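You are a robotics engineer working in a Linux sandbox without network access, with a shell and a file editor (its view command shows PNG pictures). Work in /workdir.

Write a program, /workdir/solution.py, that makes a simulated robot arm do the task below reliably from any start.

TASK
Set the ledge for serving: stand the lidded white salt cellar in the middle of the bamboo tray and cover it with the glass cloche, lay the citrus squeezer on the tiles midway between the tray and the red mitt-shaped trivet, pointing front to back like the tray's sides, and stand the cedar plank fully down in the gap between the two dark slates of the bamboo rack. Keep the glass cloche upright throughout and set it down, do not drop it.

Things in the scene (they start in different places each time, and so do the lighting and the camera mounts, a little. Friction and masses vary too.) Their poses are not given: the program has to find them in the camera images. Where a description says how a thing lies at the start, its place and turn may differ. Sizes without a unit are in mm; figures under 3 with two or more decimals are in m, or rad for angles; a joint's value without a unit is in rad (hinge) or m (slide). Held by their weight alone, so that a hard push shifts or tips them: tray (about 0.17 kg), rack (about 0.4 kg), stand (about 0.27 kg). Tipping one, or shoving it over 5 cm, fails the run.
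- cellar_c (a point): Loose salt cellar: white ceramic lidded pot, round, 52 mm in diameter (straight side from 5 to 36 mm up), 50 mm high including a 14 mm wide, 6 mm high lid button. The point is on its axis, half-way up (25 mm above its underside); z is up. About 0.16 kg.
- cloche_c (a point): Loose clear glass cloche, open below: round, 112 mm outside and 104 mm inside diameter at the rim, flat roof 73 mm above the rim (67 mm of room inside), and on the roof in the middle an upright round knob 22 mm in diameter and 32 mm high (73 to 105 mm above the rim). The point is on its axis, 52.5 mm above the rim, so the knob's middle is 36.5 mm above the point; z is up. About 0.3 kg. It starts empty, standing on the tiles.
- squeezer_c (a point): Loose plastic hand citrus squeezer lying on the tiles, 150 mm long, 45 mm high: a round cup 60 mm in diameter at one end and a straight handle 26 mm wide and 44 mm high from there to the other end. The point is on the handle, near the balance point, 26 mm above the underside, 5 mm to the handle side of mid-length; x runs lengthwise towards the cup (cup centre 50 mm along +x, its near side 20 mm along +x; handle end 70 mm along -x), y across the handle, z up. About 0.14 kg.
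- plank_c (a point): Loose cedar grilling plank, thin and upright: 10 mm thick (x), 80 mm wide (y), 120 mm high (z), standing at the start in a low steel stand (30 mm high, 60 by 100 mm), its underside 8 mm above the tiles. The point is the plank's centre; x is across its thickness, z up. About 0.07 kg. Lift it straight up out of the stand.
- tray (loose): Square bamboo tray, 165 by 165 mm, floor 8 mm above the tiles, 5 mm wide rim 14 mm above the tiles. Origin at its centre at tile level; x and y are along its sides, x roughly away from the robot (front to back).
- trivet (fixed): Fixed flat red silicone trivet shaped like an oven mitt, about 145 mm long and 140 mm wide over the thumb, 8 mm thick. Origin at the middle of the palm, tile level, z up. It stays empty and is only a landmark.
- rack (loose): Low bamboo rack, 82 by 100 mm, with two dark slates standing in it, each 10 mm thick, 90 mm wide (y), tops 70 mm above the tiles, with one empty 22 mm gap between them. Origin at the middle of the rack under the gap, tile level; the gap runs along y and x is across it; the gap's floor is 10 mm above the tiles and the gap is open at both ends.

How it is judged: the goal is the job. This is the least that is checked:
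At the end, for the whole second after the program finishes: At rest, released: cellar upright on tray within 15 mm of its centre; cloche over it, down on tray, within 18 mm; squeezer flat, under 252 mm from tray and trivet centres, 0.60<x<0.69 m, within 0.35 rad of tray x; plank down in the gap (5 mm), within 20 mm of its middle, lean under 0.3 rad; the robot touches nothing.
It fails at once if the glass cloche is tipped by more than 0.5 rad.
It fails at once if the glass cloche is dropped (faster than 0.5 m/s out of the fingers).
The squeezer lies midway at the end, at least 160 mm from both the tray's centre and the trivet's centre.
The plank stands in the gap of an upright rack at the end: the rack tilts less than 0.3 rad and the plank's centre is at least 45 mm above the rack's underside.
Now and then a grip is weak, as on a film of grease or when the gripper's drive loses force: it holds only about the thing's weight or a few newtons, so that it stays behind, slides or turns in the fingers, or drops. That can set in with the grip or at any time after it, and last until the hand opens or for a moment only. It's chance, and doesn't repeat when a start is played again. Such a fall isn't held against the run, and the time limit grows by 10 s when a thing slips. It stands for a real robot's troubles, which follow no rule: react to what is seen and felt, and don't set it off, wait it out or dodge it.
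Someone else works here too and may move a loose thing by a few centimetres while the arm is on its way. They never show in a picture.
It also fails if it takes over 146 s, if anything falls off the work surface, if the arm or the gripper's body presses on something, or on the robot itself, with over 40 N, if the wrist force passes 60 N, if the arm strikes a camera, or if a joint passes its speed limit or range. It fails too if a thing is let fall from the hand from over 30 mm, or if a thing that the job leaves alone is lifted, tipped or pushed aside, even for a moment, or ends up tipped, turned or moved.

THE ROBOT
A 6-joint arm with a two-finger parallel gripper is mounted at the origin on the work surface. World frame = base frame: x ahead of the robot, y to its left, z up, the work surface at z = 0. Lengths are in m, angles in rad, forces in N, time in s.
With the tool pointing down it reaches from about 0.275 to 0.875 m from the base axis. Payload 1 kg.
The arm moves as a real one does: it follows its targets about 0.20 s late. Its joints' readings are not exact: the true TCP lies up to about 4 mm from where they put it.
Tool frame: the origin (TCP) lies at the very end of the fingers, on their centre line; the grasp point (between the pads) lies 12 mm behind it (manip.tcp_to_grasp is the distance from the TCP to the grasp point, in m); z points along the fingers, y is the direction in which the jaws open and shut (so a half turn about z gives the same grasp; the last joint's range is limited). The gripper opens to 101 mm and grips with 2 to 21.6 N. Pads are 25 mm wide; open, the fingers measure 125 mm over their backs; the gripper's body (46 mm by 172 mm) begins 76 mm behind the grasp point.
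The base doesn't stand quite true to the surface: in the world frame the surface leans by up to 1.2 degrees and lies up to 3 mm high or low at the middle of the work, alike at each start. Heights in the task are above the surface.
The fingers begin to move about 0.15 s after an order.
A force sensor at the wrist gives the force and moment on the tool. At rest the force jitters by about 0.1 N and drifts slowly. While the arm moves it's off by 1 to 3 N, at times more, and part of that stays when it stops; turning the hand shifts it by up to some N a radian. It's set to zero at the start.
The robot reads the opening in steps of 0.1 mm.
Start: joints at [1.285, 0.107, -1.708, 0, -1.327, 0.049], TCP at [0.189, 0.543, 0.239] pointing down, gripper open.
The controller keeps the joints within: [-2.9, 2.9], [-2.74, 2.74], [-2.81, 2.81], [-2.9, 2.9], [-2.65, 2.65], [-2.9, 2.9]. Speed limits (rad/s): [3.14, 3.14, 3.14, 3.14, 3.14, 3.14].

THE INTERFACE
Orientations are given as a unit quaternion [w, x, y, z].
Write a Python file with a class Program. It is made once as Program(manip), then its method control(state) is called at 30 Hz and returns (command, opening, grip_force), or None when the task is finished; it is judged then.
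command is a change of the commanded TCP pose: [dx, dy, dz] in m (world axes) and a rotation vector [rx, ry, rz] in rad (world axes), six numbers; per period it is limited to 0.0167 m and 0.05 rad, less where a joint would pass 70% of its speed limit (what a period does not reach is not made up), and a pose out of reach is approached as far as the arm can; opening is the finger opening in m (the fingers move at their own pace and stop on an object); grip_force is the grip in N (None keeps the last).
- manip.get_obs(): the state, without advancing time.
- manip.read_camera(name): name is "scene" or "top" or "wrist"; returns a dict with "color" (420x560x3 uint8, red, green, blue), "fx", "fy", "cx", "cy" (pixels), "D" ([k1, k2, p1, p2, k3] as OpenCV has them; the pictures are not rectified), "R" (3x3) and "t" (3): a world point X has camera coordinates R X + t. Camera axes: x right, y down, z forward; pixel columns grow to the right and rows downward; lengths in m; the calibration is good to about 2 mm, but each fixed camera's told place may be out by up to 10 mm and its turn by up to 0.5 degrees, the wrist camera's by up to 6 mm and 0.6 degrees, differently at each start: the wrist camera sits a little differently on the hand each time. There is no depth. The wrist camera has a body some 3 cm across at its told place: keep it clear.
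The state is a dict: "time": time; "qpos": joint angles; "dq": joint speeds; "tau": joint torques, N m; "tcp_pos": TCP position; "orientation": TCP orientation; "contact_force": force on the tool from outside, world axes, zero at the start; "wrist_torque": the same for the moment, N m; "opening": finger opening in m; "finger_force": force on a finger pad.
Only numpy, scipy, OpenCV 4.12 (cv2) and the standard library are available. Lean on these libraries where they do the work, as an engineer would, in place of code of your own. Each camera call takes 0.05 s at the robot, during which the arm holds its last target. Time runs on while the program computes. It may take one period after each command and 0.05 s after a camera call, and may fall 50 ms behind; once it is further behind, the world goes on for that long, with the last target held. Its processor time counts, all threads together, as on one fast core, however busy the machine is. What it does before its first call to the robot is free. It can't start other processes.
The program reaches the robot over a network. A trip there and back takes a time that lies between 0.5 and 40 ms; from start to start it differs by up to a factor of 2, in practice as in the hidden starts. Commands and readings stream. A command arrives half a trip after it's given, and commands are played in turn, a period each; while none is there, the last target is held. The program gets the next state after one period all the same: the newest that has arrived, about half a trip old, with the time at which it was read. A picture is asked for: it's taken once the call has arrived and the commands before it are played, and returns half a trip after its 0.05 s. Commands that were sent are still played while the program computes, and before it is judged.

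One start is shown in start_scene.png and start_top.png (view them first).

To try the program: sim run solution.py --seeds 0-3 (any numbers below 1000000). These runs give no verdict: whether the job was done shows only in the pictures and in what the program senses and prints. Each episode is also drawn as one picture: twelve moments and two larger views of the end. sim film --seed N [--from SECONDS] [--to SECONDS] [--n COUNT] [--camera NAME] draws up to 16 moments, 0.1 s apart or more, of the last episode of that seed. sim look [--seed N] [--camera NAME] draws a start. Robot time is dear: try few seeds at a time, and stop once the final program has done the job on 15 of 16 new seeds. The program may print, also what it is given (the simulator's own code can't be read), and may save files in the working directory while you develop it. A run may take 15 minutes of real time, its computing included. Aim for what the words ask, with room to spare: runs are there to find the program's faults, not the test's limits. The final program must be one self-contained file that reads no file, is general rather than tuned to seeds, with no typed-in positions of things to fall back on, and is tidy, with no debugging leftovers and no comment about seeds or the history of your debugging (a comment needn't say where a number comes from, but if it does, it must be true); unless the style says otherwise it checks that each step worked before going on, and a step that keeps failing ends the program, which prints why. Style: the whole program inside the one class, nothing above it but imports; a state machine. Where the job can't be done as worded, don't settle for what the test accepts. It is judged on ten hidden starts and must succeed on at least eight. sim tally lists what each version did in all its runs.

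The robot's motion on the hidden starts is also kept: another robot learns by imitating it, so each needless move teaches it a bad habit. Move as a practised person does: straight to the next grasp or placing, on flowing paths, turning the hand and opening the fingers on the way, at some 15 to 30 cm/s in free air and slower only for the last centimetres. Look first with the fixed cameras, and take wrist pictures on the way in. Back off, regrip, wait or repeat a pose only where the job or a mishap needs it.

View /workdir/start_scene.png

View /workdir/start_top.png

```bash
cd /workdir; ls -la; sim --help; sim run --help; sim look --help; sim film --help; nproc; python3 -c "import scipy,numpy,cv2;print(scipy.__version__,numpy.__version__,cv2.__version__)"; python3 -c "import matplotlib"
```

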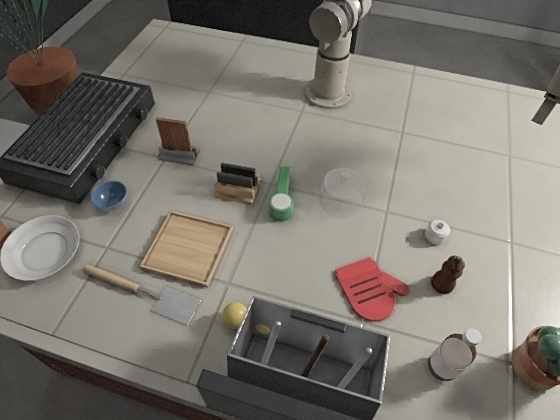

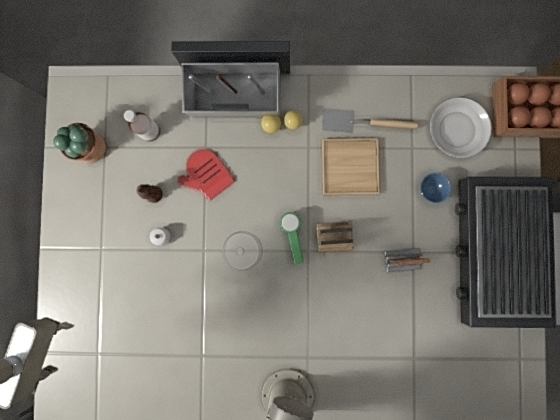

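```text
total 644
drwxr-xr-x  3 agent agent   4096 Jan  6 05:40 .
drwxr-xr-x 23 root  root    4096 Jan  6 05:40 ..
drwxr-xr-x  2 agent agent   4096 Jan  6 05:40 pics
-rw-r--r--  1 agent agent 322829 Jan  1  1970 start_scene.png
-rw-r--r--  1 agent agent 320044 Jan  1  1970 start_top.png
usage: sim [-h] {run,look,film,tally} ...

positional arguments:
  {run,look,film,tally}

options:
  -h, --help            show this help message and exit
usage: sim run [-h] [--seeds SEEDS] [--film] program

positional arguments:
  program

options:
  -h, --help     show this help message and exit
  --seeds SEEDS
  --film
usage: sim look [-h] [--seed SEED] [--camera CAMERA]

options:
  -h, --help       show this help message and exit
  --seed SEED
  --camera CAMERA
usage: sim film [-h] [--seed SEED] [--from START] [--to STOP] [--n N]
                [--camera CAMERA]

options:
  -h, --help       show this help message and exit
  --seed SEED
  --from START
  --to STOP
  --n N
  --camera CAMERA
4
1.16.1 2.3.5 4.12.0
Traceback (most recent call last):
  File "<string>", line 1, in <module>
    import matplotlib
ModuleNotFoundError: No module named 'matplotlib'
```

```bash
cd /workdir; mkdir -p dev data; cat > dev/grab.py <<'E'
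import numpy as np, pickle, time, os
class Program:
    def __init__(s, manip): s.m=manip
    def control(s, st):
        d={n:s.m.read_camera(n) for n in ('scene','top','wrist')}
        d['state']=st
        k=len([f for f in os.listdir('/workdir/data') if f.startswith('start')])
        fn='/workdir/data/start_%d.pkl'%int(time.time()*1000)
        pickle.dump(d,open(fn,'wb'))
        print(fn, st, s.m.tcp_to_grasp, [a for a in dir(s.m) if a[0]!='_'])
        for n in ('scene','top','wrist'):
            c=d[n]; print(n,{k:v for k,v in c.items() if k!='color'}, -np.array(c['R']).T@c['t'])
        return None
E
time sim run dev/grab.py --seeds 0-1; ls pics data
```

```text
seed 0: ran (1.47 s)
  peaks (forces smoothed over 0.04 s; joint_speed as a share of its limit): {'wrist_N': 0.35, 'joint_speed': 0.0}
  printed:
    /workdir/data/start_1799214613034.pkl {'time': 0.0, 'qpos': array([ 1.28491254,  0.10647473, -1.72179089,  0.00258542, -1.32710653,
            0.04895448]), 'dq': array([ 0.00151897,  0.00309729, -0.00514102,  0.00240189,  0.00113562,
           -0.00045591]), 'tau': array([ 5.32522399e-03, -1.73730534e+01,  1.35405074e+01, -6.04383850e-01,
           -1.05294937e-01,  3.13082566e-03]), 'tcp_pos': array([0.18651234, 0.53733181, 0.23109961]), 'orientation': array([ 0.00327783,  0.81521674,  0.57911366, -0.00618805]), 'contact_force': array([0., 0., 0.]), 'wrist_torque': array([-3.20908995e-05, -4.51529208e-04,  2.73134714e-04]), 'finger_force': 0.0, 'opening': 0.10073900000000001} 0.0115 ['MotionError', 'get_obs', 'read_camera', 'tcp_to_grasp']
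    scene {'fx': 430.82586044819453, 'fy': 430.82586044819453, 'cx': 280.11123864109845, 'cy': 209.8562154531839, 'D': array([-0.04566208,  0.        ,  0.        ,  0.        ,  0.        ]), 'R': array([[-0.28460689,  0.95827635,  0.02655841],
           [ 0.77225789,  0.2455982 , -0.58591747],
           [-0.56799355, -0.14624621, -0.80993541]]), 't': array([ 0.13766735, -0.35820185,  1.37138186])} [1.09474133 0.15660976 0.89719778]
    top {'fx': 412.22909230170455, 'fy': 412.22909230170455, 'cx': 286.44646012089004, 'cy': 215.7205334791644, 'D': array([-0.02525685,  0.        ,  0.        ,  0.        ,  0.        ]), 'R': array([[-0.01018071, -0.99981248, -0.01647291],
           [-0.99693233,  0.01142712, -0.07742962],
           [ 0.07760333,  0.01563409, -0.99686172]]), 't': array([-0.00340855,  0.53225023,  1.168207  ])} [ 0.43992601 -0.02775385  1.20569663]
    wrist {'fx': 451.44285607647345, 'fy': 451.44285607647345, 'cx': 276.72814366341896, 'cy': 207.03660193147908, 'D': array([-0.11677726,  0.        ,  0.        ,  0.        ,  0.        ]), 'R': array([[ 0.9443644 , -0.32888849, -0.0028706 ],
           [-0.31647441, -0.91102604,  0.26433974],
           [-0.08955349, -0.24872457, -0.96442535]]), 't': array([-0.02153693,  0.51374415,  0.53316962])} [0.23067278 0.59356344 0.37833748]
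seed 1: ran (1.47 s)
  peaks (forces smoothed over 0.04 s; joint_speed as a share of its limit): {'wrist_N': 0.35, 'joint_speed': 0.0}
  printed:
    /workdir/data/start_1799214612960.pkl {'time': 0.0, 'qpos': array([ 1.28493586,  0.10649609, -1.7218234 ,  0.00256221, -1.32709995,
            0.04901614]), 'dq': array([ 1.09481848e-03,  3.39628546e-03, -5.05056065e-03,  2.63163646e-03,
            2.31589570e-03,  7.92705262e-05]), 'tau': array([ 7.22702724e-03, -1.73845536e+01,  1.35448480e+01, -6.03081440e-01,
           -9.56037708e-02,  7.78972347e-03]), 'tcp_pos': array([0.18650272, 0.53732191, 0.23107129]), 'orientation': array([ 0.00330156,  0.81522608,  0.57910025, -0.00619953]), 'contact_force': array([0., 0., 0.]), 'wrist_torque': array([0.00523348, 0.00348879, 0.00197203]), 'finger_force': 0.0, 'opening': 0.10073900000000001} 0.0115 ['MotionError', 'get_obs', 'read_camera', 'tcp_to_grasp']
    scene {'fx': 430.82586044819453, 'fy': 430.82586044819453, 'cx': 280.11123864109845, 'cy': 209.8562154531839, 'D': array([-0.04566208,  0.        ,  0.        ,  0.        ,  0.        ]), 'R': array([[-0.23842889,  0.97083262,  0.02521279],
           [ 0.77643941,  0.20615323, -0.59551884],
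           [-0.58334681, -0.12241269, -0.8029456 ]]), 't': array([ 0.10743072, -0.37289413,  1.34431653])} [1.09934705 0.13713749 0.85463893]
    top {'fx': 412.22909230170455, 'fy': 412.22909230170455, 'cx': 286.44646012089004, 'cy': 215.7205334791644, 'D': array([-0.02525685,  0.        ,  0.        ,  0.        ,  0.        ]), 'R': array([[-0.01996308, -0.99952758, -0.02336879],
           [-0.99594295,  0.02193192, -0.08727335],
           [ 0.08774464,  0.02153174, -0.99591027]]), 't': array([0.02093939, 0.52289662, 1.18246577])} [ 0.41743818 -0.01599917  1.22375407]
    wrist {'fx': 451.44285607647345, 'fy': 451.44285607647345, 'cx': 276.72814366341896, 'cy': 207.03660193147908, 'D': array([-0.11677726,  0.        ,  0.        ,  0.        ,  0.        ]), 'R': array([[ 0.94436907, -0.32887487, -0.0028935 ],
           [-0.31644681, -0.91100824,  0.26443412],
           [-0.08960174, -0.24880777, -0.96439941]]), 't': array([-0.02152688,  0.51368695,  0.53317318])} [0.23065716 0.59355102 0.37829326]
2 run
data:
start_1799214612960.pkl
start_1799214613034.pkl

pics:

real	0m2.795s
user	0m0.010s
sys	0m0.020s
```

```bash
cd /workdir; rm data/*; cat > dev/grab.py <<'E'
import numpy as np, pickle, time, os
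class Program:
    def __init__(s, manip): s.m=manip
    def control(s, st):
        d={n:s.m.read_camera(n) for n in ('scene','top','wrist')}
        d['top2']=s.m.read_camera('top');d['scene2']=s.m.read_camera('scene')
        d['state']=st
        fn='/workdir/data/tmp_%s.pkl'%os.urandom(4).hex()
        pickle.dump(d,open(fn,'wb'))
        print('FILE',fn)
        return None
E
sim run dev/grab.py --seeds 0-15 | awk '/^seed/{s=$2; sub(":","",s)} /FILE/{system("mv "$2" data/start_"s".pkl")}'; ls data
cat > dev/mont.py <<'E'
import pickle,cv2,numpy as np
D=[pickle.load(open(f'data/start_{i}.pkl','rb')) for i in range(16)]
for n in ('top','scene'):
  for b in range(2):
    ims=[d[n]['color'][30:330,:,::-1] if n=='top' else d[n]['color'][70:370,:,::-1] for d in D[b*8:b*8+8]]
    ims.append(D[b]['wrist']['color'][120:,:,::-1])
    cv2.imwrite(f'pics/m_{n}{b}.png',np.vstack([np.hstack(ims[i*3:i*3+3]) for i in range(3)]))
E
python3 dev/mont.py
```

View /workdir/pics/m_top0.png

View /workdir/pics/m_top1.png

View /workdir/pics/m_scene0.png

```text
start_0.pkl
start_1.pkl
start_10.pkl
start_11.pkl
start_12.pkl
start_13.pkl
start_14.pkl
start_15.pkl
start_2.pkl
start_3.pkl
start_4.pkl
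start_5.pkl
start_6.pkl
start_7.pkl
start_8.pkl
start_9.pkl
```

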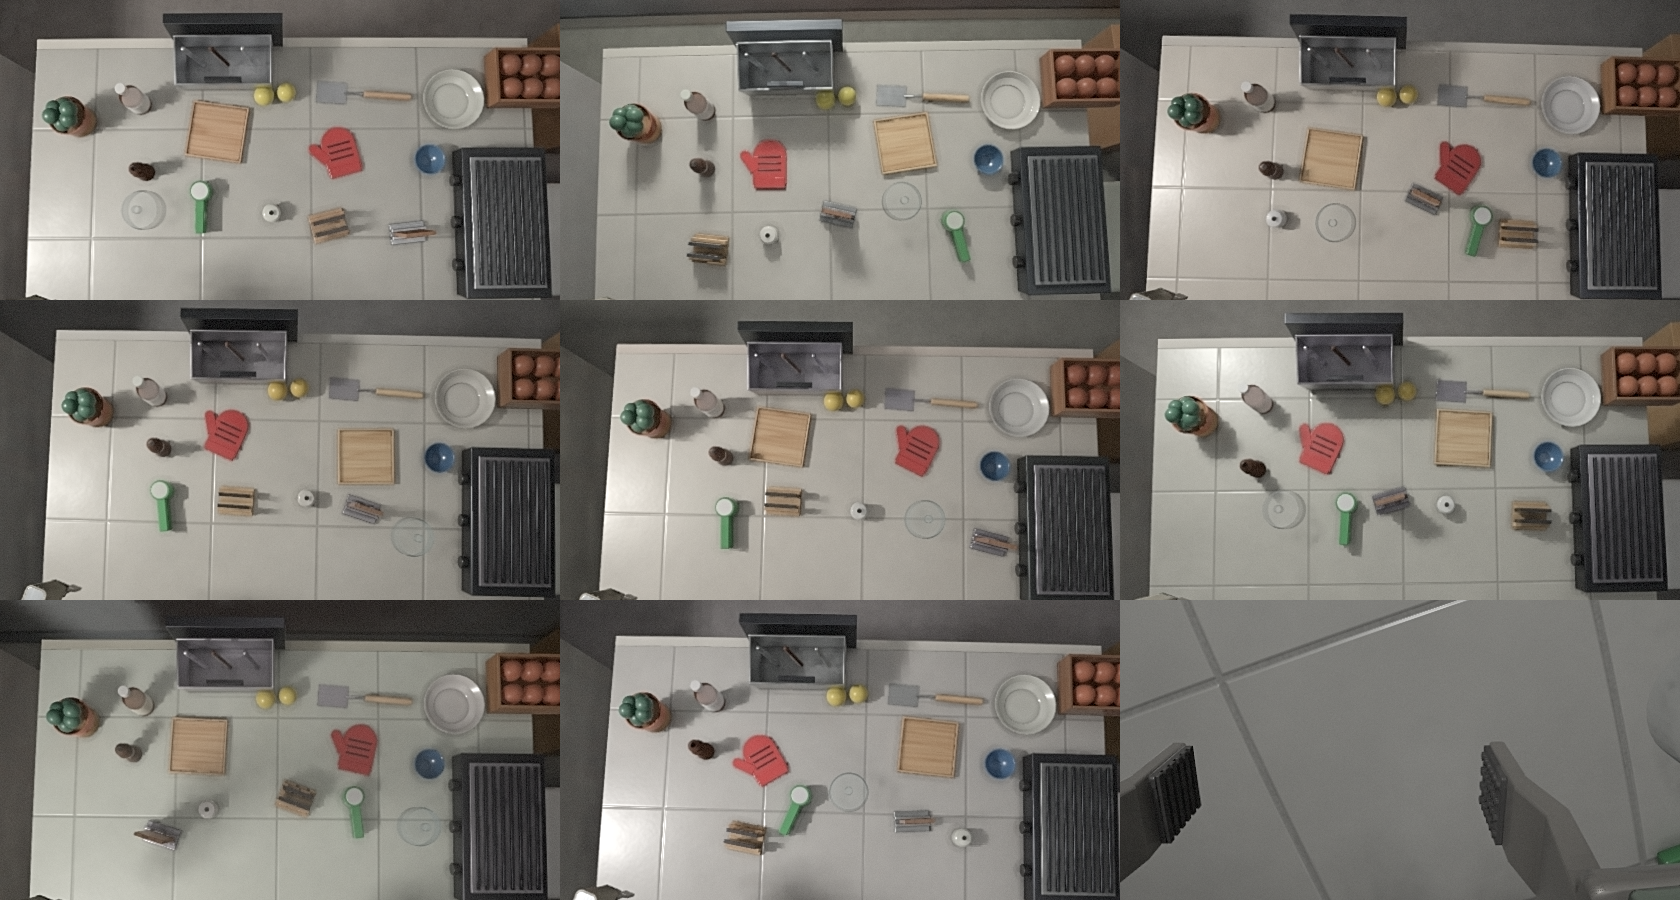

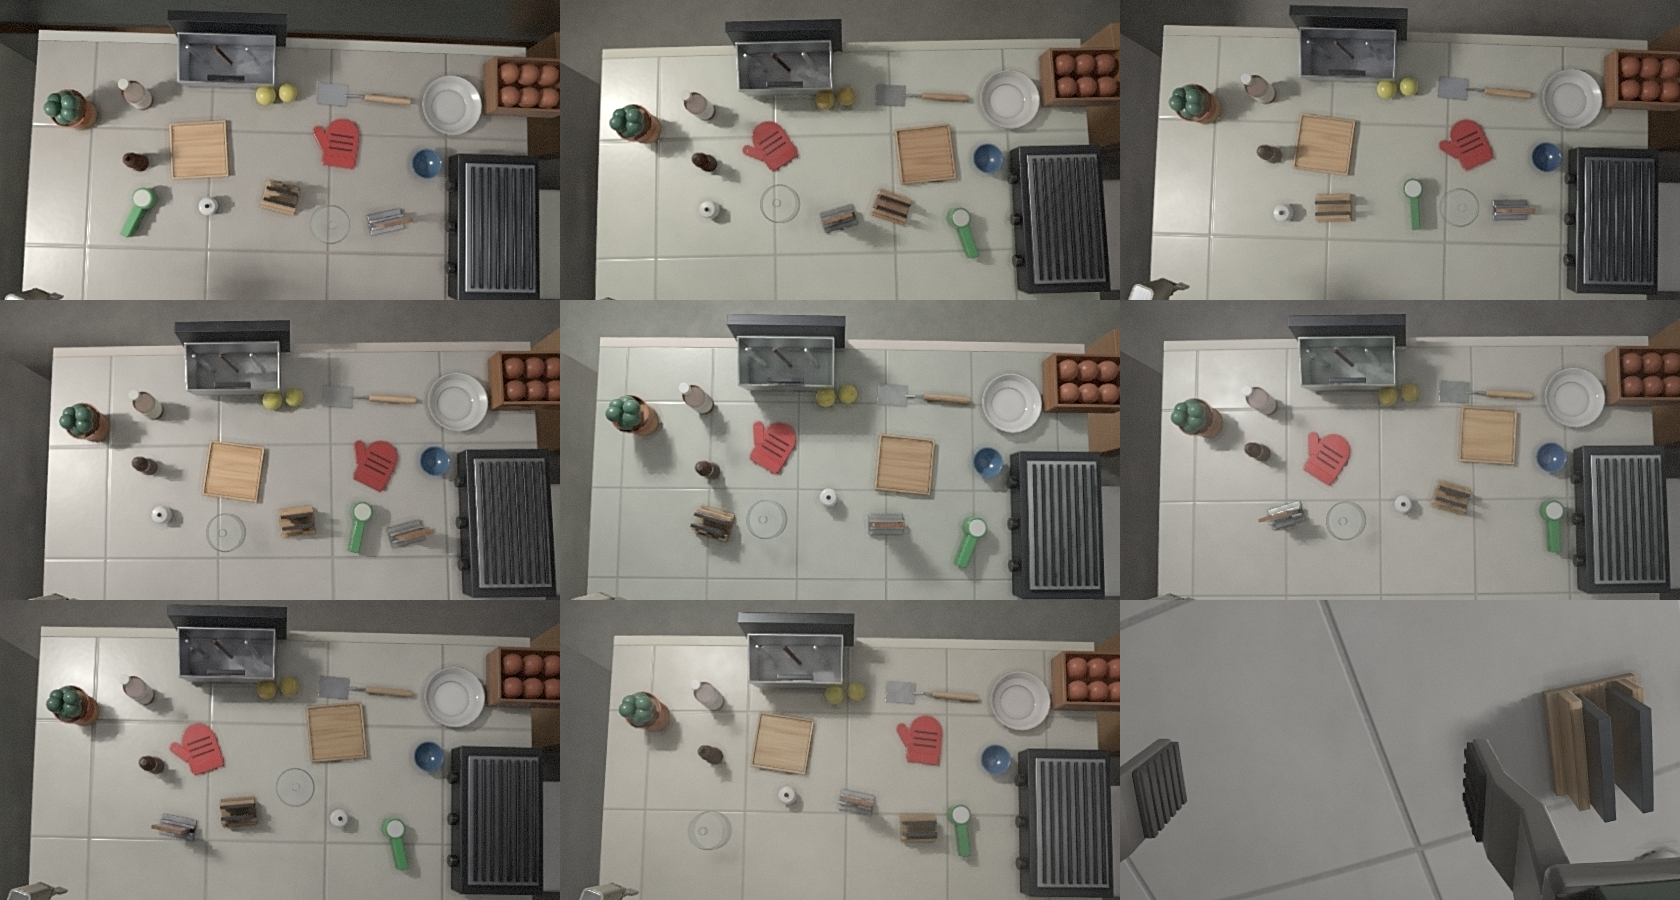

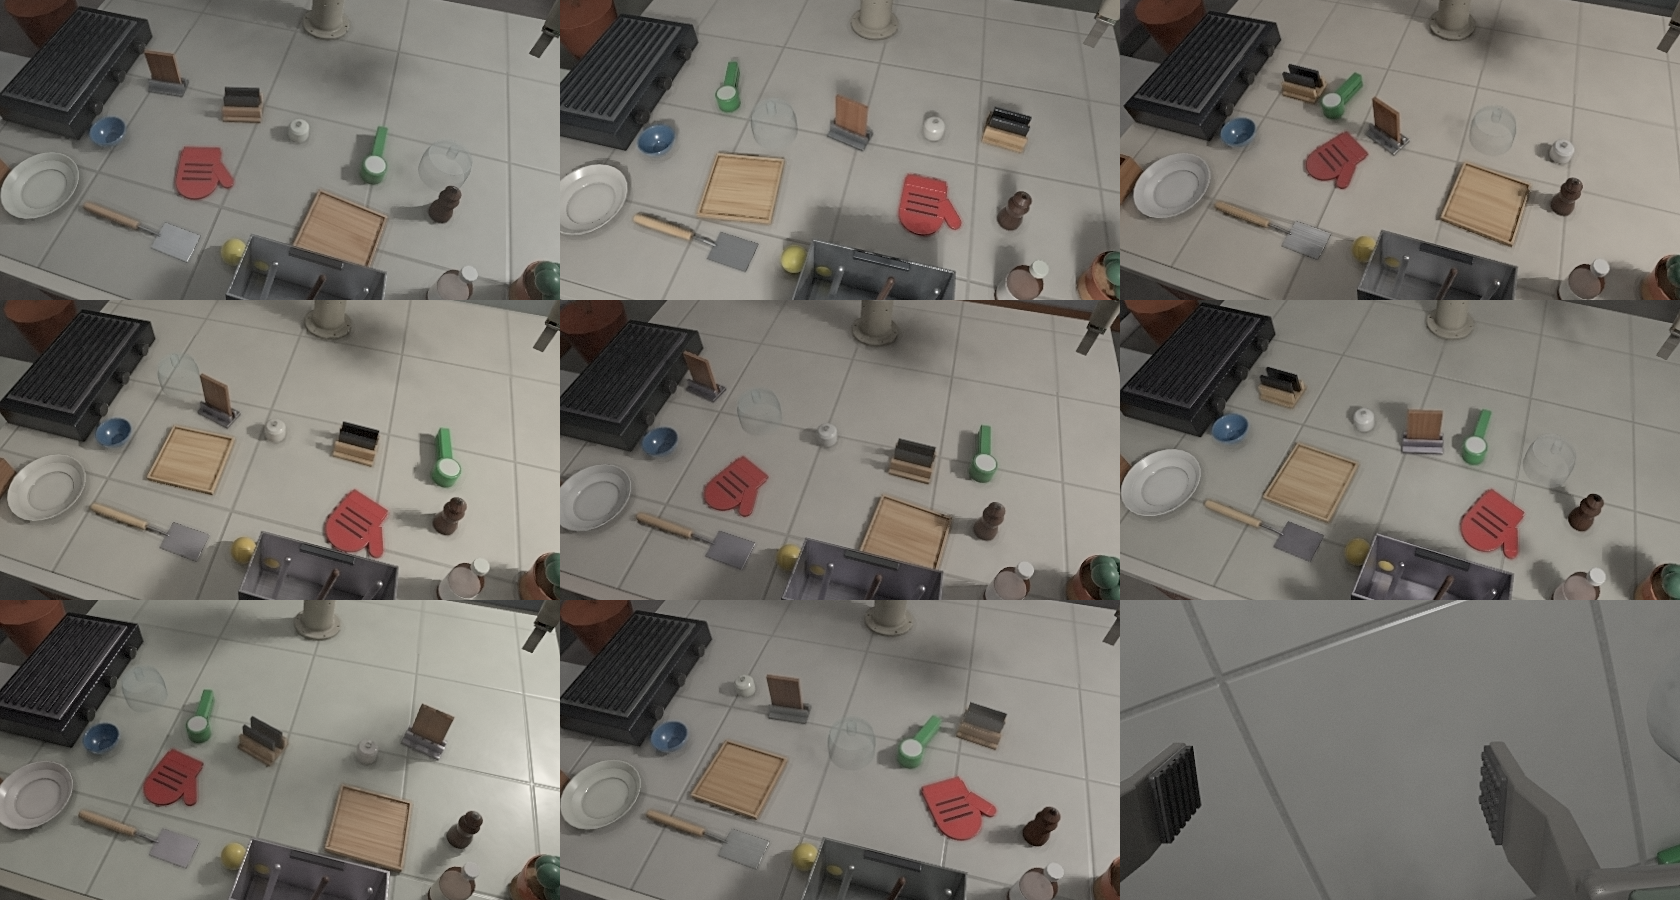

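```bash
cd /workdir; cat > dev/z.py <<'E'
import pickle,cv2,numpy as np
from scipy.spatial.transform import Rotation as Ro
np.set_printoptions(precision=4,suppress=True)
D=[pickle.load(open(f'data/start_{i}.pkl','rb')) for i in range(16)]
for d in D[:3]:
    st=d['state'];R=Ro.from_quat(st['orientation'],scalar_first=True).as_matrix();c=d['wrist']
    C=-c['R'].T@c['t']; print(R,'\ncam in tool',R.T@(C-st['tcp_pos']),'\n',R.T@c['R'].T)
d=D[0];print('noise',(d['top']['color'].astype(float)-d['top2']['color']).std()/1.414, np.abs(d['top']['R']-d['top2']['R']).max())
def ortho(c,z,res=0.001):
    xs=np.arange(0.85,0.25,-res);ys=np.arange(0.6,-0.6,-res)
    X,Y=np.meshgrid(xs,ys,indexing='ij');P=np.stack([X,Y,X*0+z],-1).reshape(-1,3)
    p=P@c['R'].T+c['t'];u=p[:,:2]/p[:,2:];u*=1+c['D'][0]*(u**2).sum(1,keepdims=True)
    u=(u*[c['fx'],c['fy']]+[c['cx'],c['cy']]).reshape(len(xs),len(ys),2).astype(np.float32)
    return cv2.remap(c['color'],u,None,cv2.INTER_CUBIC)[...,::-1]
cv2.imwrite('pics/o.png',np.vstack([ortho(D[i]['top'],0) for i in (8,6)]))
cv2.imwrite('pics/s.png',cv2.resize(D[6]['scene']['color'][100:380,20:520,::-1],None,fx=3,fy=3,interpolation=cv2.INTER_CUBIC))
cv2.imwrite('pics/w.png',np.hstack([D[i]['wrist']['color'][...,::-1] for i in (0,1,12)]))
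E
python3 dev/z.py
```

View /workdir/pics/o.png

View /workdir/pics/s.png

View /workdir/pics/w.png

```text
[[ 0.3292  0.9442 -0.0063]
 [ 0.9442 -0.3292 -0.0125]
 [-0.0139 -0.0018 -0.9999]] 
cam in tool [ 0.0656  0.0229 -0.1482] 
 [[ 0.0004 -0.968  -0.2509]
 [ 1.      0.0006 -0.0009]
 [ 0.001  -0.2509  0.968 ]]
[[ 0.3292  0.9442 -0.0063]
 [ 0.9442 -0.3293 -0.0126]
 [-0.0139 -0.0018 -0.9999]] 
cam in tool [ 0.0656  0.0229 -0.1482] 
 [[ 0.0004 -0.968  -0.251 ]
 [ 1.      0.0007 -0.0009]
 [ 0.0011 -0.251   0.968 ]]
[[ 0.3292  0.9442 -0.0063]
 [ 0.9442 -0.3293 -0.0126]
 [-0.0139 -0.0018 -0.9999]] 
cam in tool [ 0.0656  0.0229 -0.1482] 
 [[ 0.0004 -0.968  -0.251 ]
 [ 1.      0.0007 -0.0009]
 [ 0.0011 -0.251   0.968 ]]
noise 2.500187639346262 0.0
```

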